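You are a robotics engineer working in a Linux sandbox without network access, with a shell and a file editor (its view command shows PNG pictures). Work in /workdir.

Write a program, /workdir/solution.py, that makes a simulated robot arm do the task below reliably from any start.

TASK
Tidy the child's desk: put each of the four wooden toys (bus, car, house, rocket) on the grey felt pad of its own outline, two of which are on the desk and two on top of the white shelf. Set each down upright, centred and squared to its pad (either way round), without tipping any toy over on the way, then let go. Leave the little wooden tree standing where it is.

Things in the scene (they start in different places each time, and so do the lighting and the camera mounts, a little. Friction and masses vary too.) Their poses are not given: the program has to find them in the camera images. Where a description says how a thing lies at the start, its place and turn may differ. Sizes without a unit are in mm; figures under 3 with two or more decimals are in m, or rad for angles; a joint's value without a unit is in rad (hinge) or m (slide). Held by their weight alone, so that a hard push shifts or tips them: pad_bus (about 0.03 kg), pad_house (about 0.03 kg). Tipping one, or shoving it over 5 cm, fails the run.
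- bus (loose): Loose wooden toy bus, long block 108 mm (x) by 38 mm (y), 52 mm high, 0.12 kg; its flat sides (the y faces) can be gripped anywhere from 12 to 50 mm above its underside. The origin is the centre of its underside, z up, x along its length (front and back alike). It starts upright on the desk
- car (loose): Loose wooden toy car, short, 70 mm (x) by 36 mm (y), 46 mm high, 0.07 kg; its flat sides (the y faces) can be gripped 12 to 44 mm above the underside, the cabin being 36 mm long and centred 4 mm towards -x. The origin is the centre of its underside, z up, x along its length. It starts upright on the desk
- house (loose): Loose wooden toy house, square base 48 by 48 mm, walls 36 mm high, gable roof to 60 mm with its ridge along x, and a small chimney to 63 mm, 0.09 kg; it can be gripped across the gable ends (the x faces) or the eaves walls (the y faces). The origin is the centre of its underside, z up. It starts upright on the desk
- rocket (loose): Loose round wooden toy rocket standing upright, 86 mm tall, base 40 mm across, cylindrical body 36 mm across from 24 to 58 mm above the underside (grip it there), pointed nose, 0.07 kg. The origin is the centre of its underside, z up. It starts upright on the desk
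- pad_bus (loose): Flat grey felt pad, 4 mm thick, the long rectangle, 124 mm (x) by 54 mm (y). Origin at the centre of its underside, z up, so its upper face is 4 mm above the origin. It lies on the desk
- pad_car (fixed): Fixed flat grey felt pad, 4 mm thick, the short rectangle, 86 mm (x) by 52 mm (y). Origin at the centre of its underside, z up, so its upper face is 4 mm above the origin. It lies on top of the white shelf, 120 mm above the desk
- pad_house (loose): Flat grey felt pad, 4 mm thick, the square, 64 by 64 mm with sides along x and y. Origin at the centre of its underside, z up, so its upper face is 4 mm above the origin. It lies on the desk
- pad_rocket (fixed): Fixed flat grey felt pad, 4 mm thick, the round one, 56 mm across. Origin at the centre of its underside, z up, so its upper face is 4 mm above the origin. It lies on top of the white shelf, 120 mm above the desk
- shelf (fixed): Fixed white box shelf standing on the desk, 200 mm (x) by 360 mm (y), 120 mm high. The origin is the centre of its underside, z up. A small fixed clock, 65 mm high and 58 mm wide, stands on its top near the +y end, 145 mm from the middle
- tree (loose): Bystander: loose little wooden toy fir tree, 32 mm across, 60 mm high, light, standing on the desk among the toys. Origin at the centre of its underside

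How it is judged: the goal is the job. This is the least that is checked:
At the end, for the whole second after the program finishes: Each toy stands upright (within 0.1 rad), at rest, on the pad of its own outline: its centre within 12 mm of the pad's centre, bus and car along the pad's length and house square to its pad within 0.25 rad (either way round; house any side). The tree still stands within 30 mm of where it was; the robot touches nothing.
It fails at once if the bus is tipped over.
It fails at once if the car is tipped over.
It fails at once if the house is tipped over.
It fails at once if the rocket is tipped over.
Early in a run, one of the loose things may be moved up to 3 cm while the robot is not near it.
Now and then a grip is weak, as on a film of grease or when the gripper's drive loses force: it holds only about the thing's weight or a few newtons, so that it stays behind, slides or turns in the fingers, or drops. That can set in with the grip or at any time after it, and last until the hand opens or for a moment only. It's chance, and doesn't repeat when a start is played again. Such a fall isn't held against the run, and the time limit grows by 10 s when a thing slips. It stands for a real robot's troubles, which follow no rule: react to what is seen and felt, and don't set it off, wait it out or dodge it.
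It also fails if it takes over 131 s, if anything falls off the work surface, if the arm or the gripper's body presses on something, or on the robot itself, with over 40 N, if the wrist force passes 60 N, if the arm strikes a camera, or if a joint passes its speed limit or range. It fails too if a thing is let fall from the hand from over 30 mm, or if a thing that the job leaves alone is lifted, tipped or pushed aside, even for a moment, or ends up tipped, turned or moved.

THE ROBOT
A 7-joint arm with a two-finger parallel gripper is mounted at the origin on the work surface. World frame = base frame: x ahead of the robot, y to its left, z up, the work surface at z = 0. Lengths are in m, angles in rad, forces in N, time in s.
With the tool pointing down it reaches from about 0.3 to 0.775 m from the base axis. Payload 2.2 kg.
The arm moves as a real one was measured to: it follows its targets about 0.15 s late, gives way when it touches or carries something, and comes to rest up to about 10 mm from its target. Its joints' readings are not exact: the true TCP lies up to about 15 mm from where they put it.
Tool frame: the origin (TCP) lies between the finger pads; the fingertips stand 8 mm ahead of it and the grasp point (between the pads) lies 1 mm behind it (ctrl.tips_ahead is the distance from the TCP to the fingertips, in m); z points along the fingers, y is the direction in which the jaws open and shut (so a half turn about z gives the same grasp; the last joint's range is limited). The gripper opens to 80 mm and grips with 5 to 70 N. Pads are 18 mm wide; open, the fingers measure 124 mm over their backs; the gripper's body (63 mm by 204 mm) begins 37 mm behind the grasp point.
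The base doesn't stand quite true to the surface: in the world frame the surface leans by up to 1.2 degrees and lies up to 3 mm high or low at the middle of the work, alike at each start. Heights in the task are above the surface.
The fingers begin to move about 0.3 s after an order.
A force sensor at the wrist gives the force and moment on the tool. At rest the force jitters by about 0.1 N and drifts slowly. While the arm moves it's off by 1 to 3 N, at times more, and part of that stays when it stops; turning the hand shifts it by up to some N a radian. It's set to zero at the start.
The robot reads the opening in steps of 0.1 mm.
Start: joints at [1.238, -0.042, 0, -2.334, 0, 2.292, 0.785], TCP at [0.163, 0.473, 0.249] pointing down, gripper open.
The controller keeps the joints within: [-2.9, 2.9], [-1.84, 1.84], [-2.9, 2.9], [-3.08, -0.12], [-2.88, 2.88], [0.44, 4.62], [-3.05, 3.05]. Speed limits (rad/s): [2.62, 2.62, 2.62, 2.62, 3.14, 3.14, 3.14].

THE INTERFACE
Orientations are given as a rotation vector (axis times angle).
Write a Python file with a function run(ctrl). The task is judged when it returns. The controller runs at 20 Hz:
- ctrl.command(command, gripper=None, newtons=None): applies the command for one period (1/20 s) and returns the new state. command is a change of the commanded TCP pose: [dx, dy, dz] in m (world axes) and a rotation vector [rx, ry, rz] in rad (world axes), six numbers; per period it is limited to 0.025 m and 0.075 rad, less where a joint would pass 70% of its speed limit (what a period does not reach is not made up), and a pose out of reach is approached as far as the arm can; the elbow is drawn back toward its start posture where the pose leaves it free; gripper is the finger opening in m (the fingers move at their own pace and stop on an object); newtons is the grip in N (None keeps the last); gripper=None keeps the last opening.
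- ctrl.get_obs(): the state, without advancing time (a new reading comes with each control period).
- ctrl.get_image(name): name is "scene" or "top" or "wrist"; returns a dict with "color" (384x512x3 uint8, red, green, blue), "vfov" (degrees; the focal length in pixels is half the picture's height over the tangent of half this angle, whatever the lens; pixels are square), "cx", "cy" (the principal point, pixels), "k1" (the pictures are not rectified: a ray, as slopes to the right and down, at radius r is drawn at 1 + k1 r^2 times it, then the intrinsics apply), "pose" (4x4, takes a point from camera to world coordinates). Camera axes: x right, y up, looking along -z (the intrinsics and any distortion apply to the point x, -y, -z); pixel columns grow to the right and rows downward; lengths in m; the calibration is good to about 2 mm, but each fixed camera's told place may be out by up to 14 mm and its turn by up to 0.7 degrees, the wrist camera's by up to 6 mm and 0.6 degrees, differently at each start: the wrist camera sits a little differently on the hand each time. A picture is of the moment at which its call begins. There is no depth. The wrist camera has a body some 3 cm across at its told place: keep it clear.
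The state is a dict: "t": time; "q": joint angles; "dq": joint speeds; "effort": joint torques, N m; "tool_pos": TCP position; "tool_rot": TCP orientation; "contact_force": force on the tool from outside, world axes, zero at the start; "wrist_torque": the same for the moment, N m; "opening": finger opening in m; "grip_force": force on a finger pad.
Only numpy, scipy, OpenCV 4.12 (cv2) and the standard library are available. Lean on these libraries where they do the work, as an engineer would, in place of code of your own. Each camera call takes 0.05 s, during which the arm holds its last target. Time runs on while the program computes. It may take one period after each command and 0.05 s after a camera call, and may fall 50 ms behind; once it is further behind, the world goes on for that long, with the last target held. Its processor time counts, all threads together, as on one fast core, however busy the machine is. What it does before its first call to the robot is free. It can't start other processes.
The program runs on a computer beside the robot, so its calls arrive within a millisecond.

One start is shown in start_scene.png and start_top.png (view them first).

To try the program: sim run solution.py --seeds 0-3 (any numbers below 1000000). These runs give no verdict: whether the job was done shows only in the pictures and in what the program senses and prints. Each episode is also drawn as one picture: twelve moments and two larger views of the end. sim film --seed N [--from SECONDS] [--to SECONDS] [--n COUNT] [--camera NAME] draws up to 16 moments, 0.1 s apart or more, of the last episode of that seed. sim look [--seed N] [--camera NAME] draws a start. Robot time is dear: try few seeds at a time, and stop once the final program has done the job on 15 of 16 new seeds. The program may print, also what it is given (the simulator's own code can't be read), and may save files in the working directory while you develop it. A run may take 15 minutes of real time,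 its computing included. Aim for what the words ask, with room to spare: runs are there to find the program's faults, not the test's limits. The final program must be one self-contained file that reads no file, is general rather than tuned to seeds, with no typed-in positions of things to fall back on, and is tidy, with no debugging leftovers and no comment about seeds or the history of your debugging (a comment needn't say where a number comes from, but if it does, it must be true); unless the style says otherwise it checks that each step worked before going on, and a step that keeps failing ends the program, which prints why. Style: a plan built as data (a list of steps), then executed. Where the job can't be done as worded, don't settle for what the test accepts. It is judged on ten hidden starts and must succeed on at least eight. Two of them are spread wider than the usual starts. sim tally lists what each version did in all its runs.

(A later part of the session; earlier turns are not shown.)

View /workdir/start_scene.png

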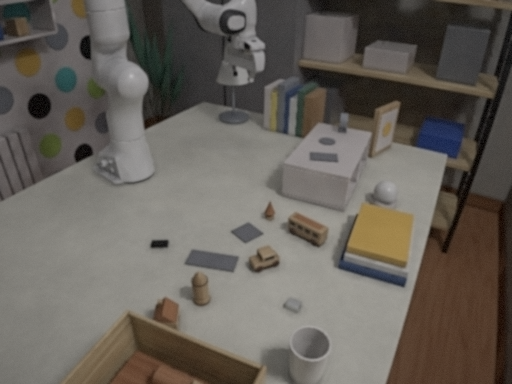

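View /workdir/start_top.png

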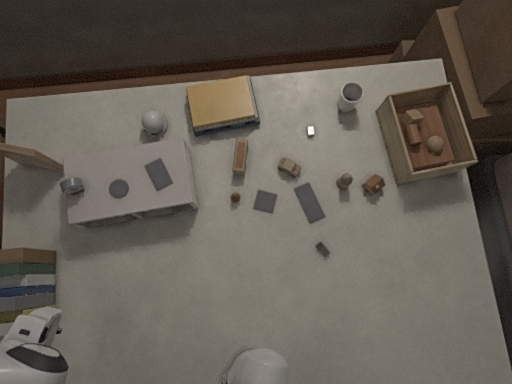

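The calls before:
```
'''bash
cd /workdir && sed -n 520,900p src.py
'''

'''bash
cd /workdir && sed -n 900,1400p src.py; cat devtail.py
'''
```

```text
            known = [view.silhouette([solid], pose, int(0.008 * view.focal / view.pose[2, 3]))
                     for solid, pose in solids(poses, SHAPES)]
            empty.append((view, np.max([bare_desk(view)] + known, axis=0)))
        filled = np.zeros(self.CELLS, bool)
        columns = np.argwhere(~filled[..., 0])
        for level in range(self.CELLS[2] - 6):
            for view, mask in empty:
                points = self.origin + self.CELL * np.c_[columns, np.full(len(columns), level)]
                columns = columns[view.lookup(mask, view.project(points)) == 0]
            filled[columns[:, 0], columns[:, 1], level] = True
        self.filled = ndimage.binary_opening(filled, np.ones((4, 4, 1)))
        self.gaps = (ndimage.distance_transform_edt(~self.filled) - 0.5) * self.CELL
        self.gaps -= ndimage.distance_transform_edt(self.filled) * self.CELL

    def clearance(self, points):
        return ndimage.map_coordinates(self.gaps, ((points - self.origin) / self.CELL).T, order=1, cval=1).min()


def calibrate_mount(view, opening):
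    """The wrist camera's pose on the hand, from the fingertips. view.pose is the told one."""
    def trace(pose):
        tips = [((FINGERTIP + (0, opening / 2, 0)) * (1, side, 1))[::-side] for side in (-1, 1)]
        return map(np.vstack, zip(*[along(tip, view.project(apply(pose, tip)), 3) for tip in tips]))

    quality, hand = fit(view, "dark", trace, np.eye(4), (0.004,) * 3 + (0.006,) * 3, (24, 12, 6, 3, 3))
    return quality, inv(hand) @ view.pose


# ---------------------------------------------------------------- choosing grasps and paths

DOWN = turn(x=PI)   # the tool pointing straight down, jaws along y
MAX_OPENING = 0.080
ROOM, ROOM_AROUND_TOY, ROOM_IN_TRANSIT = 0.010, 0.005, 0.028
LEANS = (0.0, 0.12, -0.12, 0.2, -0.2, 0.27, -0.27, 0.33, -0.33, 0.39, -0.39)
PITCHES = (0.0, 0.25, -0.25, 0.45, -0.45)

# A grip is given in the gripping frame: the toy's own, turned by `spin` so that the jaws lie along y.
Grip = namedtuple("Grip", "cost spin hand width")
# A way down to a toy or its pad. With `lean` the hand rolls away from something tall beside it,
# and the toy is tilted by that much on one bottom edge while the jaws close or open.
Approach = namedtuple("Approach", "cost base lean opening pose entry gap")


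def grips(toy, pitches):
    """The ways to hold a toy, the cheapest first."""
    along, across = (0, PI), (PI / 2, -PI / 2)
    choices = {   # spins; offset along the toy, height and width in mm; cost
        "rocket": [(np.arange(0, 2 * PI, PI / 8), 0, 54, 36, 0)],
        "house": [(across, 0, 32, 48, 0), (along, 0, 32, 48, 1), (across, 0, 41, 48, 2)],
        "car": [(along, 0, 27, 36, 0), (along, 0, 38, 36, 1.5), (along, 0, 42, 36, 4), (across, 0, 19, 70, 16)],
        "bus": [(along, x, z, 38, cost + 0.15 * abs(x)) for x in (0, -24, 24) for z, cost in ((31, 0), (42, 1.5))],
    }
    return sorted((Grip(cost + 12 * abs(pitch), spin, shift(x / 1000, 0, z / 1000) @ turn(y=pitch) @ DOWN, width / 1000)
                   for spins, x, z, width, cost in choices[toy] for spin in spins for pitch in pitches), key=first)


def lattice(*axes):
    return np.array(list(itertools.product(*axes)), float) / 1000


@lru_cache
def hand_points(opening):
    """Points on the fingers, the gripper's body, the camera and the wrist, in the tool frame."""
    across, lengthwise = np.linspace(-31.5, 31.5, 5), np.linspace(-103, 103, 17)
    fingers = [end + share * (start - end) for start, end in
               (np.split(part, 2) for part in finger_parts(opening)) for share in (0, 0.5, 1)]
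    return np.vstack([*fingers, lattice(across, lengthwise, [-38]),
                      lattice((-31.5, 31.5), lengthwise[::2], (-60, -85)),
                      lattice(across, (-103, 103), (-60, -85, -105)),
                      lattice((47, 69, 91), (-22, 0, 22), (-62, -84, -106)),
                      turned((110, -110), (170, -135), sides=16)])


class Obstacles:
    """Convex solids, and optionally the clutter, to measure clearance against."""

    def __init__(self, corner_sets, clutter=None, margin=0.0):
        self.clutter, self.margin = clutter, margin
        self.solids = [(corners.min(0) - 0.04, corners.max(0) + 0.04,
                        np.vstack([ConvexHull(corners).equations, (0, 0, 1, -corners[:, 2].max())]))
                       for corners in corner_sets]

    def clearance(self, points):
        gap = self.clutter.clearance(points) if self.clutter else 1.0
        low, high = points.min(0), points.max(0)
        for start, end, faces in self.solids:
            if (low < end).all() and (high > start).all():
                near = points[((points > start) & (points < end)).all(1)]
                gap = (near @ faces[:, :3].T + faces[:, 3]).max(1).min(initial=gap)
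        return gap - self.margin


def wrist_turn(pose):
    """About where the last joint stands for a tool pose."""
    return wrap(PI / 4 + bearing(pose) - heading(pose))


def overreach(pose):
    """How much further than the arm comfortably stretches a tool pose lies."""
    wrist = apply(pose, (0, 0, -0.211))
    return max(0.0, np.hypot(norm(wrist[:2]) - 0.088, wrist[2] - 0.333) - 0.695)


def leaned(base, lean, width, pivot_height):
    pivot = np.array([0, -np.sign(lean) * width / 2, pivot_height])
    return base @ shift(*pivot) @ turn(x=lean) @ shift(*-pivot)


def best_approach(toy, grip, bases, obstacles, previous, picking=False, leans=LEANS, bound=np.inf):
    """The cheapest way to bring the hand to its grip in one of the gripping frames `bases`, or None."""
    shape, hand = SHAPES[toy], grip.hand
    itself = Obstacles([apply(turn(z=-grip.spin), shape.corners)])
    back_off = shape.height - hand[2, 3] + 0.016
    options, best = [], None
    for base, lean in itertools.product(bases, leans if shape.period else (0.0,)):
        pose = leaned(base, lean, grip.width, hand[2, 3] / 2 if picking else 0) @ hand
        if abs(wrist_turn(pose)) < 2.65:
            cost = 0.5 * abs(wrist_turn(pose) - wrist_turn(previous)) + 2000 * overreach(pose)
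            cost += 5 + 100 * lean ** 2 if lean else 0
            for play, extra in ((0.044, 0), (0.032, 1)) if lean else ((0.030, 0), (0.017, 2)):
                options.append((cost + extra, base, lean, min(grip.width + play, MAX_OPENING), pose))
    for cost, base, lean, opening, pose in sorted(options, key=first):
        if cost >= bound:
            break
        entry, points = pose @ shift(z=-back_off), apply(pose, hand_points(opening))
        gap = obstacles.clearance(np.vstack([points, apply(entry, hand_points(opening))]))
        cost += np.interp(gap, (-0.1, 0.004, ROOM, 2 * ROOM), (700, 10, 1, 0))
        cost += 4000 * max(0, ROOM_AROUND_TOY - itself.clearance(apply(inv(base), points)))
        if cost < bound:
            best, bound = Approach(cost, base, lean, opening, pose, entry, gap), cost
    return best


def carried_along(approach, change):
    return approach._replace(base=change @ approach.base, pose=change @ approach.pose, entry=change @ approach.entry)


def over_shelf(shelf, point, margin=0.0):
    return bool((abs(apply(inv(shelf), point)[:2]) < np.array([0.1, 0.18]) + margin).all())


def pad_frames(toy, pad, spin=0.0):
    """The gripping frames in which the toy stands centred and square on its pad."""
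    period = SHAPES["pad_" + toy].period or PI / 8
    return [pad @ shift(z=PAD_HEIGHT) @ turn(z=spin + angle) for angle in np.arange(0, 2 * PI - 0.01, period)]


def best_transfer(toy, poses, obstacles, previous, upright_only=False):
    """The cheapest (cost, grip, approach to the toy, approach to its pad), or None."""
    leans, pitches = ((0.0,), (0.0,)) if upright_only else (LEANS, PITCHES)
    best, bound = None, np.inf
    for grip in grips(toy, pitches):
        source, targets = poses[toy] @ turn(z=grip.spin), pad_frames(toy, poses["pad_" + toy], grip.spin)
        pick = best_approach(toy, grip, [source], obstacles, previous, True, leans, bound - grip.cost)
        place = pick and best_approach(toy, grip, targets, obstacles, pick.pose, False, leans,
                                       bound - grip.cost - pick.cost)
        if place:
            bound = grip.cost + pick.cost + place.cost
            best = bound, grip, pick, place
    return best


def best_order(poses, obstacles_for, previous):
    """The order of the toys in which they are least in each other's way."""
    @lru_cache
    def cost(toy, done):
        now = {**poses, **{name: pad_frames(name, poses["pad_" + name])[0] for name in done}}
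        beside_rocket = toy == "car" and "rocket" in done
        return best_transfer(toy, now, obstacles_for(toy, now), previous, upright_only=True)[0] + 4 * beside_rocket

    return min(itertools.permutations(TOYS),
               key=lambda order: round(sum(cost(toy, frozenset(order[:i])) for i, toy in enumerate(order))))


def to_coordinates(pose):
    """Position, yaw, pitch and roll; the yaw is counted so that the last joint stays in range."""
    yaw, pitch, roll = Rotation.from_matrix((pose @ DOWN)[:3, :3]).as_euler("ZYX")
    middle = bearing(pose) + PI / 4
    return np.r_[pose[:3, 3], middle + wrap(yaw - middle), pitch, roll]


def to_pose(coordinates):
    return frame(coordinates[:3], Rotation.from_euler("ZYX", coordinates[3:]).as_rotvec()) @ DOWN


def at_height(pose, z):
    return shift(z=z - pose[2, 3]) @ pose


def crossing(start, goal, points, obstacles):
    """The two ends of the lowest clear crossing between the verticals through two poses."""
    for floor in np.arange(min(start[2, 3], goal[2, 3]), 0.36, 0.012):
        ends = [at_height(pose, max(floor, pose[2, 3])) for pose in (start, goal)]
        a, b = map(to_coordinates, ends)
        count = 2 + int(norm(b[:3] - a[:3]) / 0.025 + norm(b[3:] - a[3:]) / 0.2)
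        if all(obstacles.clearance(apply(to_pose(way), points)) > ROOM_IN_TRANSIT
               for way in np.linspace(a, b, count)):
            break
    return ends


# ---------------------------------------------------------------- the arm

class Arm:
    """Smooth moves, with feedback on the joint readings and a guard on the wrist force."""
    PERIOD, LAG = 0.05, 3   # s; periods by which the arm follows its goals
    TURN_RATE, BUMP = 1.3, 12.0   # rad/s; N
    # What joint friction swallows when a descent turns into a rise: outward, sideways, up, and the turns.
    DEAD_BAND = np.array([-0.010, 0, 0.007, 0, 0.03, 0])
    USUAL_ERROR = np.array([0.008] * 3 + [0.04] * 3)
    # A usual error in height is left while moving: friction then keeps a descent short, never too deep.
    STEER = np.array([0.12, 0.12, 0, 0.12, 0.12, 0.12])

    def __init__(self, ctrl):
        self.ctrl, self.state = ctrl, ctrl.get_obs()
        self.goals = [self.pose] * self.LAG
        self.opening = MAX_OPENING
        self.slack = 0.0   # how much of the friction's dead band lies between here and rising

    @property
    def pose(self):
        return frame(self.state["tool_pos"], self.state["tool_rot"])

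    @property
    def goal(self):
        return self.goals[-1]

    @property
    def force(self):
        return np.array(self.state["contact_force"])

    def tick(self, goal=None, gain=0.0, newtons=None):
        """One period toward a goal, making up `gain` of the error left against the delayed goal."""
        goal = self.goal if goal is None else goal
        error, step = difference(self.goals[0], self.pose), difference(goal, self.goal)
        usual = np.clip(error, -self.USUAL_ERROR, self.USUAL_ERROR)
        feedback = gain * usual + np.max(gain) * np.clip(error - usual, -self.USUAL_ERROR, self.USUAL_ERROR)
        self.state = self.ctrl.command(step + feedback, self.opening, newtons)
        self.goals = self.goals[1:] + [goal]
        self.slack = np.clip(self.slack - step[2] / self.DEAD_BAND[2], 0, 1)
        self.worst = max(getattr(self, "worst", (0,)), (round(norm(error[:3]) * 1000), round(self.state["t"], 1)))  # dev

    def picture(self, camera):
        """A camera's picture and the tool's pose at that moment."""
        self.state = self.ctrl.get_obs()
        self.goals = self.goals[1:] + [self.goal]
        return self.ctrl.get_image(camera), self.pose

    def follow(self, *legs, watch=None):
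        """Move through (pose, speed) legs with rounded corners, calling watch() every period."""
        here, steps = to_coordinates(self.goal), []
        position = here
        for pose, speed in legs:
            change = to_coordinates(pose) - here
            count = int(np.ceil(max(norm(change[:3]) / speed, norm(change[3:]) / self.TURN_RATE) / self.PERIOD))
            steps += [change / max(count, 1)] * count
            here = here + change
        window = np.hanning(10)[1:-1]
        steps = ndimage.convolve1d(np.pad(np.reshape(steps, (-1, 6)), ((4, 4), (0, 0))),
                                   window / window.sum(), axis=0, mode="constant")
        limit = self.force_limit()
        for way in position + np.cumsum(steps, axis=0):
            self.tick(to_pose(way), self.STEER)
            self.guard(limit)
            if watch:
                watch()

    def force_limit(self):
        return max(self.BUMP, norm(self.force) + self.BUMP / 2)

    def guard(self, limit):
        """On too much force, give way to it and fail."""
        if norm(self.force) > limit:
            retreat = shift(*0.012 * self.force / norm(self.force)) @ self.pose
            for _ in range(8):
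                change = difference(retreat, self.goal)
                self.tick(moved(self.goal, change * min(0.6, 0.015 / (norm(change[:3]) + 1e-9))))
            raise Bumped("the hand bumped into something")

    def settle(self, tolerance=0.002, patience=16):
        """Wait until the tool rests at its goal, or for `patience` periods."""
        limit = self.force_limit()
        for waited in range(patience):
            before = self.pose
            error = difference(self.goal, before)
            gain = 0.15 * (abs(error) > np.repeat((tolerance / 2, 6 * tolerance), 3))
            self.tick(gain=gain if waited else 0)
            self.guard(limit)
            there = norm(error[:3]) < tolerance and norm(error[3:]) < 12 * tolerance
            if there and waited and norm(difference(self.pose, before)[:3]) < tolerance / 4:
                return

    def set_jaws(self, opening, newtons=None, speed=np.inf):
        """Open or close, no faster than a speed, and wait until the fingers stop."""
        start = self.state["opening"]
        for target in np.linspace(start, opening, int(abs(opening - start) / speed / self.PERIOD) + 2)[1:]:
            self.opening = target
            self.tick(newtons=newtons)
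        history = []
        while len(history) < 30 and (len(history) < 9 or np.ptp(history[-3:]) > 0.0003):
            self.tick()
            history.append(self.state["opening"])

    def touch_down(self, expected, beyond=0.014):
        """Sink, slowly near the expected tool height, until something bears the load."""
        loads, self.goals = [self.force[2]] * 3, self.goals[-1:] * self.LAG
        for _ in range(90):
            gap = self.pose[2, 3] - expected
            if gap < -beyond:
                break
            self.tick(shift(z=-np.clip(0.1 * gap, 0.0007, 0.003)) @ self.goal, self.STEER)
            loads.append(self.force[2])
            if min(loads[-2:]) > np.median(loads[-16:-2]) + 2.5:
                self.tick(shift(z=0.002) @ self.goal)
                self.rebase()
                return True
        self.rebase()
        return False

    def unstick(self):
        """Before rising after a descent: take up the joints' friction, or the tool swings outward."""
        axes = turn(z=bearing(self.goal))[:3, :3]
        self.state = self.ctrl.command(self.slack * (self.DEAD_BAND.reshape(2, 3) @ axes.T).ravel())
        self.slack = 0.0

    def rebase(self):
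        """Take the present height as the goal, so that a move from here starts without a jump."""
        self.goals = [at_height(self.goal, self.pose[2, 3])] * self.LAG


# ---------------------------------------------------------------- the steps

FAST, CARRY, RISE, SINK, SLOW = 0.33, 0.28, 0.2, 0.13, 0.06   # m/s
GRIP_FORCE = 35.0
GOOD_FIT = 0.55     # share of an outline that has to lie on edges
CLOSE_BY = 0.2      # the wrist camera's distance from a thing when it hovers over it
LAST_CHECK = 105    # s; later than this there is no time to set a toy right again
ON_DESK = WOODEN + ("pad_bus", "pad_house")
SURVEY_HEIGHT = 0.56
# Camera places that sweep the arm's working range; the first two are enough as a rule.
DESK_VIEWS = ((0.53, -0.03), (0.53, -0.33), (0.63, -0.18), (0.42, -0.45), (0.40, 0.12))


class Job:
    """What is known about the desk, and the steps that tidy it."""

    def __init__(self, ctrl):
        self.arm = Arm(ctrl)
        self.mount = self.clutter = None
        self.poses, self.desk_level = {}, 0.0
        self.seen_from = {}    # for things seen only in the survey, the distance from which they were
        self.drifts = []       # the survey's error per metre of that distance, as close looks show it
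        self.grip = self.pick = self.place = None
        self.held = None       # the gripping frame of the toy in the hand, in the tool frame
        self.grain = None      # its pixels in the wrist picture, and the grain seen there
        self.caution = 0.0     # extra room kept after the hand has bumped into something

    # ---- looking

    def wrist_view(self):
        shot, hand = self.arm.picture("wrist")
        view = View(shot)
        view.pose = hand @ self.mount
        view.hide(finger_parts(self.arm.state["opening"]), hand)
        return view

    def view_from(self, x, y, z):
        """A picture straight down from a point well above everything."""
        pose = frame((x, y, z), (0, 0, -PI / 2)) @ inv(self.mount)
        while overreach(pose):
            pose = shift(*-0.01 * pose[:2, 3]) @ pose
        here = self.arm.goal
        self.arm.follow((at_height(here, max(here[2, 3], min(0.3, pose[2, 3]))), RISE), (pose, FAST))
        self.arm.settle(0.01, 5)
        return self.wrist_view()

    def record(self, name, pose):
        """Note a pose seen from close by, and correct by it the things seen only from afar."""
        lever = self.seen_from.pop(name, 0) - CLOSE_BY
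        error = np.r_[pose[:2, 3] - self.poses[name][:2, 3], 0]
        self.poses[name] = levelled(pose)
```

```text
        self.poses[name] = levelled(pose)
        if lever > 0.3 and norm(error) < 0.05 * lever:
            before = np.median(self.drifts, axis=0) if self.drifts else 0
            self.drifts.append(error / lever + before)
            change = np.median(self.drifts, axis=0) - before
            self.clutter.origin += change * lever
            for other, distance in self.seen_from.items():
                self.poses[other] = shift(*change * (distance - CLOSE_BY)) @ self.poses[other]

    def look_for(self, view, name):
        """Find a thing again in a close view. Returns how far it was from where it was thought."""
        shape, before = SHAPES[name], self.poses[name]
        quality, pose = locate(view, shape, before, 0.045, shape.small_turns(), 0.006)
        if quality < 0.75:
            quality, pose = max((quality - 0.001, pose), locate(view, shape, before, 0.045, shape.turns(), 0.006), key=first)
        log("  update", name, round(quality, 2), difference(pose, before) * 1000)
        if quality < GOOD_FIT:
            raise StepFailed(f"the {name} is not where it was seen")
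        self.record(name, pose)
        return norm(pose[:2, 3] - before[:2, 3])

    def look_around(self, view, toy):
        """Bring up to date the other wooden things that a view shows."""
        for name in WOODEN:
            shape, before = SHAPES[name], self.poses[name]
            if name != toy and view.shows(shape, before) > 0.7:
                quality, pose = locate(view, shape, before, 0.036, shape.small_turns(), 0.004)
                if quality > 0.8 and view.shows(shape, pose) > 0.7:
                    log("  neighbour", name, round(quality, 2), difference(pose, before) * 1000)
                    self.record(name, pose)

    def refine(self, view, name, height_spread):
        """Correct a thing's pose a little from what shows of it. Returns the change, or None."""
        shape, before = SHAPES[name], self.poses[name]
        spread = (0.005, 0.005, height_spread, 0.01, 0.01, 0.03 if shape.period else 0)
        quality, pose = fit_shape(view, shape, before, spread, (14, 6, 3))
        log("  refine", name, round(quality, 2), difference(pose, before) * 1000)
        if quality < GOOD_FIT:
            return None
        self.poses[name] = levelled(pose)
        return self.poses[name] @ inv(before)

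    # ---- watching the toy in the hand

    def held_parts(self, toy):
        return [apply(turn(z=-self.grip.spin), part) for part in SHAPES[toy].parts]

    def fit_in_hand(self, view, toy, guess, slide=0.003, roll=0.005, pitch=0.015):
        """How well the toy's outline fits in the hand, and its gripping frame there."""
        parts, hand = self.held_parts(toy), view.pose @ inv(self.mount)
        quality, pose = fit(view, "wood", lambda at: outline(view, parts, at), hand @ guess,
                            (slide, 0.001 + roll / 25, slide, roll, pitch, 0.01), (14, 7, 4))
        return quality, inv(hand) @ pose

    def feel_hold(self, toy):
        if self.arm.state["opening"] < self.grip.width - 0.006:
            raise StepFailed(f"the {toy} slid out of the fingers")
        if self.arm.state["grip_force"] < GRIP_FORCE / 3:
            raise StepFailed(f"the grip on the {toy} went weak")

    def view_past(self, toy):
        """Check that the toy sits in the fingers as it did. Returns the picture, with the toy hidden."""
        self.feel_hold(toy)
        view = self.wrist_view()
        (inside, known), grain = self.grain, view.grain()
        still, *shifted = (np.corrcoef(known.ravel(), np.roll(grain, rows, axis=0)[inside].ravel())[0, 1]
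                           for rows in (0, -4, 4, -8, 8))
        if still < .45 or still < max(shifted) + .05: log("  hold", round(still, 2), round(max(shifted), 2))
        if still < max(0.25, max(shifted) - 0.05):
            raise StepFailed(f"the {toy} moved in the fingers")
        known += 0.25 * (grain[inside] - known)   # follow the changing light
        view.hide(self.held_parts(toy), view.pose @ inv(self.mount) @ self.held)
        return view

    def watcher(self, toy):
        """A check of the hold for every period of a move: always by feel, and often by sight."""
        periods = itertools.count(1)
        return lambda: self.feel_hold(toy) if next(periods) % 6 else self.view_past(toy)

    # ---- planning and moving

    def obstacles(self, toy, poses=None):
        """Everything but the named toy."""
        names = [name for name in WOODEN + ("shelf",) if name != toy]
        corner_sets = [apply(pose, corners) for corners, pose in solids(poses or self.poses, names)]
        return Obstacles(corner_sets, self.clutter, self.caution)

    def moving_points(self, toy):
        """Points on the hand and on the toy in it, if one is named, in the tool frame."""
        if not toy:
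            return hand_points(MAX_OPENING)
        corners = apply(self.held, np.vstack(self.held_parts(toy)))
        between = [(corners + np.roll(corners, k, axis=0)) / 2 for k in (0, 2)]
        return np.vstack([hand_points(MAX_OPENING), *between])

    def raised_clear(self, pose, toy=None):
        points, obstacles = self.moving_points(toy), self.obstacles(toy)
        while obstacles.clearance(apply(pose, points)) < ROOM_IN_TRANSIT and pose[2, 3] < 0.32:
            pose = shift(z=0.01) @ pose
        return pose

    def travel(self, goal, toy=None):
        """Go up, across and down to a pose, clear of everything, with the toy if one is named."""
        obstacles = self.obstacles(toy)
        up, over = crossing(self.arm.goal, goal, self.moving_points(toy), obstacles)
        self.arm.follow((up, RISE), (over, CARRY if toy else FAST), (goal, SINK), watch=toy and self.watcher(toy))

    def hover_over(self, entry, toy):
        """A pose above a way down from which the toy is seen whole, even if it was nudged."""
        return at_height(entry, max(entry[2, 3] + 0.02, self.poses[toy][2, 3] + 0.125))

    def lookout(self, toy, view):
        """A pose above the pad from which much of the pad shows past the toy in the hand."""
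        pad, view, options = "pad_" + toy, copy.copy(view), []
        leeway = [self.poses[pad] @ np.diag((scale, scale, 1, 1)) for scale in (0.75, 1.25)]
        for x, y in lattice((0, -20, -40, -60), (0, -90, 90)):
            pose = self.raised_clear(self.place.base @ shift(x, y, 0.07) @ inv(self.held), toy)
            view.pose = pose @ self.mount
            detour = norm(pose[:3, 3] - self.place.pose[:3, 3])
            share = min(view.shows(SHAPES[pad], rim) for rim in leeway)
            options.append((4 * detour + 20 * overreach(pose) - min(share, 0.5) - share / 2, pose))
        return min(options, key=first)[1]

    def plan_transfer(self, toy):
        transfer = best_transfer(toy, self.poses, self.obstacles(toy), self.arm.goal)
        if not transfer:
            raise StepFailed(f"there is no way to grip the {toy}")
        _, self.grip, self.pick, self.place = transfer
        log("  plan", toy, round(transfer[0], 1), "spin", round(self.grip.spin, 2), to_coordinates(self.grip.hand)[[0, 2, 4]] * 1000, [(round(float(a.cost), 1), a.lean, round(a.opening, 3), round(float(a.gap), 3)) for a in (self.pick, self.place)])

    def way_down(self, toy, bases, previous, leans=LEANS):
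        """The best way to stand the toy, as it sits in the hand now, in one of some gripping frames."""
        grip = self.grip._replace(hand=inv(self.held))
        return best_approach(toy, grip, bases, self.obstacles(toy), previous, leans=leans)

    def plan_placing(self, toy):
        """Choose the way down to the pad for the toy as it is held, keeping the turn if that is fair."""
        frames = sorted(pad_frames(toy, self.poses["pad_" + toy], self.grip.spin),
                        key=lambda base: abs(wrap(heading(base) - heading(self.place.base))))
        same, other = (self.way_down(toy, bases, self.place.pose) for bases in (frames[:1], frames[1:]))
        if not same and not other:
            raise StepFailed(f"there is no way to put the {toy} on its pad")
        self.place = same if same and not (other and other.cost < same.cost - 6) else other
        log("  placing", round(self.place.cost, 1), self.place.lean, round(self.place.opening, 3), round(self.place.gap, 3), self.place is same)
        return self.place is same

    def lower(self, toy):
        """From just above self.place, sink until the toy is felt to stand."""
        arm, target = self.arm, self.place.pose
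        arm.follow((at_height(target, min(arm.goal[2, 3], target[2, 3] + 0.014)), SLOW))
        touched = arm.touch_down(target[2, 3] + 0.002)
        log("  touched", touched, difference(arm.pose, target) * 1000, arm.force)
        self.place = carried_along(self.place, shift(*arm.pose[:3, 3] - target[:3, 3]))
        return touched and arm.pose[2, 3] < target[2, 3] + 0.014

    # ---- steps

    def calibrate(self):
        """Measure where the wrist camera really sits."""
        shot, hand = self.arm.picture("wrist")
        view = View(shot)
        view.pose = inv(hand) @ view.pose
        quality, self.mount = calibrate_mount(view, self.arm.state["opening"])
        if quality < 0.7:
            self.arm.follow((shift(0.03, -0.03, 0.03) @ self.arm.goal, RISE))
            raise StepFailed("the fingertips were not found in the wrist picture")

    def survey(self):
        """Find the shelf, the pads, the toys and the clutter."""
        top, scene = (View(self.arm.picture(camera)[0]) for camera in ("top", "scene"))
        shape = SHAPES["shelf"]
        _, shelf = search(top, shape, shift(0.52), (0.3, 0.6), np.arange(-0.6, 0.61, 0.04), 0.003)
        views = [self.view_from(*apply(shelf, (-0.015, 0, 0.49)))]
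        quality, shelf = locate(views[0], shape, shelf, 0.04, np.linspace(-0.04, 0.04, 5), 0.004)
        found = {"shelf": rated(views[0], shape, quality, shelf)._replace(merit=quality)}
        for name in ("pad_car", "pad_rocket"):
            found[name] = find_pad(views, name, lambda view: apply(shelf, (0, 0, SHELF_HEIGHT)), (0.09, 0.15))
        views.append(self.view_from(*apply(shelf, (-0.01, -0.165, 0.37))))   # the end that the hand works beside
        closer, pose = fit_shape(views[1], shape, shelf, (0.01, 0.01, 0.003, 0.008, 0.008, 0.02), (14, 6, 3))
        log("  shelf", round(quality, 2), round(closer, 2), difference(pose, shelf) * 1000)
        if closer > GOOD_FIT:
            found["shelf"] = rated(views[1], shape, closer, pose)._replace(merit=closer)
        views += [self.view_from(x, y, SURVEY_HEIGHT) for x, y in DESK_VIEWS[:2]]
        guesses = {name: [] for name in ON_DESK}
        found.update(find_on_desk(views[1:], found["shelf"].pose, guesses))
        for place in (None, *DESK_VIEWS[2:]):   # first right above the most doubtful thing
            doubtful = min((found[name] for name in ON_DESK if name in found), key=first)
            if len(found) == len(SHAPES) and doubtful.merit > 0.6:
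                break
            views.append(self.view_from(*(place or np.clip(doubtful.pose[:2, 3], (0.38, -0.5), 0.7)), SURVEY_HEIGHT))
            found.update(find_on_desk(views[-1:], found["shelf"].pose, guesses))
        log("  merits", {n: round(float(m[0]), 2) for n, m in found.items()})
        missing = [name for name in SHAPES if name not in found or found[name].merit < 0.45]
        if missing:
            self.view_from(0.2, 0.45, 0.5)   # out of the top camera's way for the next try
            raise StepFailed("not found: " + ", ".join(missing))
        self.poses = {name: levelled(seen.pose) for name, seen in found.items()}
        self.seen_from = {name: seen.distance for name, seen in found.items()}
        for view in (top, scene):
            register(view, self.poses)
        self.clutter = Clutter(views + [top], scene, self.poses)

    def sight(self, toy):
        """Hover over the toy, find it exactly and choose the grasp."""
        self.arm.opening = MAX_OPENING
        self.plan_transfer(toy)
        for _ in range(4):
            self.travel(self.hover_over(self.pick.entry, toy))
            self.arm.settle(0.004, 5)
            view = self.wrist_view()
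            self.look_for(view, toy)
            self.look_around(view, toy)
            self.plan_transfer(toy)
            change = difference(self.hover_over(self.pick.entry, toy), self.arm.goal)
            if norm(change[:2]) < 0.025 and norm(change[3:]) < 0.3:
                return
        raise StepFailed(f"the grasp for the {toy} keeps changing")

    def grasp(self, toy):
        """Go down around the toy, correcting by sight, and close the jaws."""
        arm = self.arm
        arm.opening = self.pick.opening
        arm.follow((at_height(self.pick.entry, arm.goal[2, 3]), RISE), (self.pick.entry, SINK))
        for _ in range(2):
            arm.settle(0.003, 6)
            change = self.refine(self.wrist_view(), toy, 0.005)
            if change is None:
                raise StepFailed(f"the {toy} is not seen below the fingers")
            self.pick = carried_along(self.pick, change)
            if norm(difference(self.pick.entry, arm.pose)[:2]) < 0.004:
                break
            arm.follow((self.pick.entry, SLOW))
        if self.pick.base[2, 3] < SHELF_HEIGHT / 2:
            self.desk_level = self.pick.base[2, 3]
        arm.follow((self.pick.pose, SLOW))
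        arm.settle()
        log("  at grasp", difference(self.pick.pose, arm.pose) * 1000)
        arm.set_jaws(0.0, GRIP_FORCE)
        if abs(arm.state["opening"] - self.grip.width) > (0.012 if self.pick.lean else 0.004):
            raise StepFailed(f"the jaws closed to {arm.state['opening'] * 1000:.0f} mm on the {toy}")
        view, guess = self.wrist_view(), inv(arm.pose) @ self.pick.base
        g0 = guess  # dev
        if self.pick.lean:   # the toy may have tilted with the jaws, or be wedged upright between them
            tilt = difference(inv(self.grip.hand), guess)
            _, guess = max((self.fit_in_hand(view, toy, moved(guess, share * tilt), 0.005, roll=0.1)
                            for share in (0, 0.5, 1)), key=first)
        quality, held = self.fit_in_hand(view, toy, self.fit_in_hand(view, toy, guess)[1])
        log("  gripped", round(quality, 2), difference(held, g0) * 1000, round(arm.state["opening"], 4), round(arm.state["grip_force"], 1), arm.force)
        if quality < 0.4:
            raise StepFailed(f"the {toy} is not seen between the fingers")
        inside = view.silhouette(self.held_parts(toy), view.pose @ inv(self.mount) @ held)
        inside[-20:] = 0   # the gripper's body shows along the bottom
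        inside = cv2.erode(inside, np.ones((15, 15), np.uint8)) > 0
        self.held, self.grain = held, (inside, view.grain()[inside])

    def lift(self, toy):
        """Raise the toy a little and see that it came along."""
        self.feel_hold(toy)
        self.arm.unstick()
        self.arm.follow((shift(z=0.016) @ self.arm.goal, SLOW), watch=lambda: self.feel_hold(toy))
        self.arm.settle(0.004, 3)
        self.view_past(toy)

    def carry(self, toy):
        """Bring the toy to where its pad can be seen, and find the pad exactly."""
        view = self.view_past(toy)
        self.plan_placing(toy)
        for _ in range(3):
            self.travel(self.lookout(toy, view), toy)
            self.arm.settle(0.004, 4)
            view = self.view_past(toy)
            self.look_around(view, toy)
            surprise = self.look_for(view, "pad_" + toy)
            if self.plan_placing(toy) and surprise < 0.018:
                return
        raise StepFailed(f"the place for the {toy} keeps changing")

    def set_down(self, toy):
        """Lower the toy onto its pad, with a last look on the way, until it is felt to stand."""
        arm, pad = self.arm, "pad_" + toy
        arm.follow((at_height(self.place.pose, arm.goal[2, 3]), RISE), (shift(z=0.028) @ self.place.pose, SINK),
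                   watch=self.watcher(toy))
        change = self.refine(self.view_past(toy), pad, 0.002)
        if change is not None:
            self.place = carried_along(self.place, change)
        if not self.lower(toy):
            raise StepFailed(f"the {toy} was not felt to touch down where it should")

    def release(self, toy):
        """Open the jaws and back away."""
        arm, place = self.arm, self.place
        self.poses[toy] = place.base @ turn(z=-self.grip.spin)
        arm.set_jaws(place.opening, speed=0.025 if place.lean else np.inf)
        if arm.state["opening"] < self.grip.width + 0.006:
            raise StepFailed("the jaws did not open")
        self.held = None
        arm.unstick()
        arm.follow((place.entry, SLOW), (self.hover_over(place.entry, toy), RISE))

    def check(self, toy):
        """See that the toy stands centred and square on its pad."""
        arm, pad = self.arm, "pad_" + toy
        arm.opening = MAX_OPENING
        hands = [base @ shift(0.005, 0, 0.135) @ DOWN for base in pad_frames(toy, self.poses[pad])]
        self.travel(self.raised_clear(min(hands, key=lambda hand: abs(wrist_turn(hand) - 0.9 * wrist_turn(arm.goal)))))
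        arm.settle(0.005, 4)
        view = self.wrist_view()
        self.look_for(view, toy)
        view.hide(SHAPES[toy].parts, self.poses[toy], 1)
        if self.refine(view, pad, 0.001) is None:
            self.look_for(view, pad)
        offset, period = norm(self.poses[toy][:2, 3] - self.poses[pad][:2, 3]), SHAPES[pad].period
        skew = abs(wrap(heading(self.poses[toy]) - heading(self.poses[pad]), period)) if period else 0
        print(f"{arm.state['t']:.0f} s: the {toy} stands {offset * 1000:.1f} mm and {skew:.2f} rad off its pad's middle")
        if offset > 0.007 or skew > 0.13:
            raise StepFailed(f"the {toy} is not squarely on its pad")

    def recheck(self, toy):
        """Look once more at a toy on the desk, past which the arm has worked since, if there is time."""
        if self.arm.state["t"] < LAST_CHECK:
            self.check(toy)

    # ---- recovering

    def recover(self, toy):
        """After a failed step: put the toy down if it is still held, or else find it again."""
        arm = self.arm
        if self.held is not None and self.find_in_hand(toy):
            self.put_aside(toy)
        elif self.held is not None or arm.opening < self.grip.width or arm.pose[2, 3] < self.poses[toy][2, 3] + 0.1:
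            lost, self.held = self.held is not None, None
            arm.set_jaws(self.pick.opening)
            arm.unstick()
            arm.follow((arm.goal @ shift(z=-0.04), SLOW))
            self.find_again(toy, arm.pose[:2, 3] if lost else self.poses[toy][:2, 3])
        elif not self.stands_nearby(toy):
            self.find_again(toy, self.poses[toy][:2, 3])
        on_pad = norm(self.poses[toy][:3, 3] - self.poses["pad_" + toy][:3, 3]) < 0.01
        return [Step("check", toy)] if on_pad else transfer(toy)

    def stands_nearby(self, toy):
        return locate(self.wrist_view(), SHAPES[toy], self.poses[toy], 0.006, height_spread=0.004)[0] > 0.7

    def find_in_hand(self, toy):
        """Fit the toy anew between the fingers, however it has slid or turned there. False if it is gone."""
        if self.arm.state["opening"] < self.grip.width - 0.003:
            self.arm.set_jaws(0.0)
        if self.arm.state["opening"] < 0.012:
            return False
        view, best = self.wrist_view(), (0.3, self.held)
        for angle, slide in itertools.product((0, -0.25, 0.25, -0.55, 0.55), (0, 0.01, 0.02)):
            guess = shift(z=slide) @ turn(y=angle) @ self.held
            best = max(best, self.fit_in_hand(view, toy, guess, 0.006, pitch=0.06), key=first)
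            if best[0] > 0.8:
                break
        log("  found in hand", round(best[0], 2), difference(best[1], self.held) * 1000)
        self.held = best[1]
        return True

    def put_aside(self, toy):
        """Stand the toy in the hand on the nearest free place, so as to take a fresh grip."""
        arm = self.arm
        if norm((arm.pose @ self.held)[:3, 3] - self.pick.base[:3, 3]) < 0.012:   # it has hardly left the desk
            back = carried_along(self.pick, shift(z=-0.002))
            self.place = back._replace(pose=at_height(arm.goal, arm.pose[2, 3] - 0.002), opening=self.pick.opening)
            if (arm.pose @ self.held)[2, 3] > self.pick.base[2, 3] + 0.004:
                arm.touch_down(self.pick.pose[2, 3], 0.003)
        else:
            self.place = self.free_place(toy)
            if arm.goal[2, 3] > self.place.pose[2, 3] + 0.03:
                arm.follow((at_height(self.place.pose, arm.goal[2, 3]), CARRY), (shift(z=0.03) @ self.place.pose, RISE))
            self.lower(toy)
        self.release(toy)

    def free_place(self, toy):
        """A way down to the nearest place where the toy in the hand can stand."""
        base, obstacles = self.arm.goal @ self.held, self.obstacles(toy)
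        corners = np.vstack(self.held_parts(toy))
        footprint = np.vstack([corners * (share, 1, 0) for share in (1, 0.5, 0)])
        pads = Obstacles([apply(self.poses["pad_" + name], SHAPES["pad_" + name].corners) for name in TOYS])
        options = [(norm(known[:2, 3] - base[:2, 3]) + 0.1 * abs(wrap(heading(known) - heading(base))) - bonus, known, LEANS)
                   for known, bonus in ((self.pick.base, 0.01), (self.place.base, 0.05)) if known[2, 3] < base[2, 3] + 0.015]
        for offset in lattice(range(-120, 121, 30), range(-120, 121, 30)):
            x, y = base[:2, 3] + offset
            z = self.desk_level + SHELF_HEIGHT * over_shelf(self.poses["shelf"], (x, y, 0), -0.05)
            spot = frame((x, y, z), (0, 0, heading(base)))
            points = apply(spot, footprint)
            if (z < base[2, 3] and 0.36 < np.hypot(x, y) < 0.72 and pads.clearance(points + (0, 0, 0.002)) > 0.012
                    and obstacles.clearance(points + (0, 0, 0.025)) > 0.018):
                options.append((norm(offset), spot, (0.0,)))
        for _, spot, leans in sorted(options, key=first):
            place = self.way_down(toy, [spot], self.arm.goal, leans)
            if place and (leans is LEANS or place.gap > ROOM) and self.clear_way(toy, place.pose, obstacles):
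                return place
        raise StepFailed(f"there is nowhere to put the {toy} down")

    def clear_way(self, toy, pose, obstacles):
        ends = (to_coordinates(end) for end in (self.arm.goal, at_height(pose, self.arm.goal[2, 3])))
        return all(obstacles.clearance(apply(to_pose(way), self.moving_points(toy))) > 0 for way in np.linspace(*ends, 8)[1:-1])

    def find_again(self, toy, near):
        """Look for a toy that was lost near a place, on the desk and on the shelf."""
        shape, shelf = SHAPES[toy], self.poses["shelf"]
        self.arm.opening = MAX_OPENING
        for x, y in (near, *DESK_VIEWS[:2], shelf[:2, 3]):
            view, sightings = self.view_from(x, y, 0.5), [(0, None)]
            for name in WOODEN:
                quality, pose = locate(view, SHAPES[name], self.poses[name], 0.015)
                if name != toy and quality > 0.7:
                    view.hide(SHAPES[name].parts, pose, 2)
            for (middle, half_width), z in itertools.product(wooden_spots(view), (0, SHELF_HEIGHT)):
                start = view.on_level(view.project(middle), z + 0.03)
                if over_shelf(shelf, start) == bool(z):
                    start = shift(*start[:2], z + self.desk_level)
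                    sightings.append(rated(view, shape, *locate(view, shape, start, half_width, shape.turns())))
            merit, pose, *_ = max(sightings, key=first)
            log("  again", merit, pose is not None and pose[:3, 3] * 1000)
            if merit > 0.6:
                self.poses[toy] = levelled(pose)
                return
        raise Lost(f"the {toy} is not seen standing anywhere; it may have fallen over")


# ---------------------------------------------------------------- the plan

Step = namedtuple("Step", "action toy", defaults=[None])
ATTEMPTS = 5


def transfer(toy):
    return [Step(action, toy) for action in ("sight", "grasp", "lift", "carry", "set_down", "release", "check")]


def execute(job, plan):
    """Carry out the steps in turn. A step may return further steps, which then come next.

    When one of a toy's steps fails, the rest of them give way to its recovery. A toy that is lost
    is looked for again once the others are done.
    """
    failures = Counter()
    while plan:
        step, *plan = plan
        log(*step)
        try:
            plan = (getattr(job, step.action)(*filter(None, [step.toy])) or []) + plan
        except StepFailed as reason:
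            print(f"{job.arm.state['t']:.0f} s: {step.action} failed: {reason}")
            failures[step.toy] += 1
            job.caution += 0.005 * isinstance(reason, Bumped)
            if failures[step.toy] >= ATTEMPTS:
                print(f"Stopping after {ATTEMPTS} failures: {reason}")
                if job.held is not None:
                    with suppress(StepFailed):
                        job.recover(step.toy)
                return False
            if step.toy:
                others = [later for later in plan if later.toy != step.toy]
                recovery = [Step("recover", step.toy)]
                plan = others + recovery if isinstance(reason, Lost) else recovery + others
            else:
                plan = [step, *plan]
    return True


def run(ctrl):
    job = Job(ctrl)
    if not execute(job, [Step("calibrate"), Step("survey")]):
        return
    order = best_order(job.poses, job.obstacles, job.arm.goal)
    plan = [step for toy in order for step in transfer(toy)]
    plan += [Step("recheck", toy) for toy in order[:-1] if "pad_" + toy in ON_DESK]
    if execute(job, plan):
        print("All four toys stand on their pads.")
    log("worst", job.arm.worst)


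import pickle, traceback, time
np.set_printoptions(precision=1, suppress=True, linewidth=200)
_S = {}
def log(*a):
    print("%.1f" % _S['c'].get_obs()['t'], *a)
class Spy:
    def __init__(s, c): s.c, s.rec, s.log = c, [], []
    def get_obs(s): return s.c.get_obs()
    def command(s, cmd, *a):
        o = s.c.command(cmd, *a); s.log.append((np.array(cmd), a, o)); return o
    def get_image(s, n):
        o = s.c.get_obs(); im = s.c.get_image(n); s.rec.append(dict(im, name=n, obs=o)); return im
_run = run
def run(ctrl):
    _S['c'] = ctrl; spy = Spy(ctrl)
    try: _run(spy)
    except Exception: print(traceback.format_exc()[-900:])
    print('END', ctrl.get_obs()['t'])
    for i in range(0, len(spy.rec), 80): pickle.dump((spy.rec[i:i+80], spy.log if i == 0 else []), open('data/last%d.part' % (i // 80), 'wb'))
```

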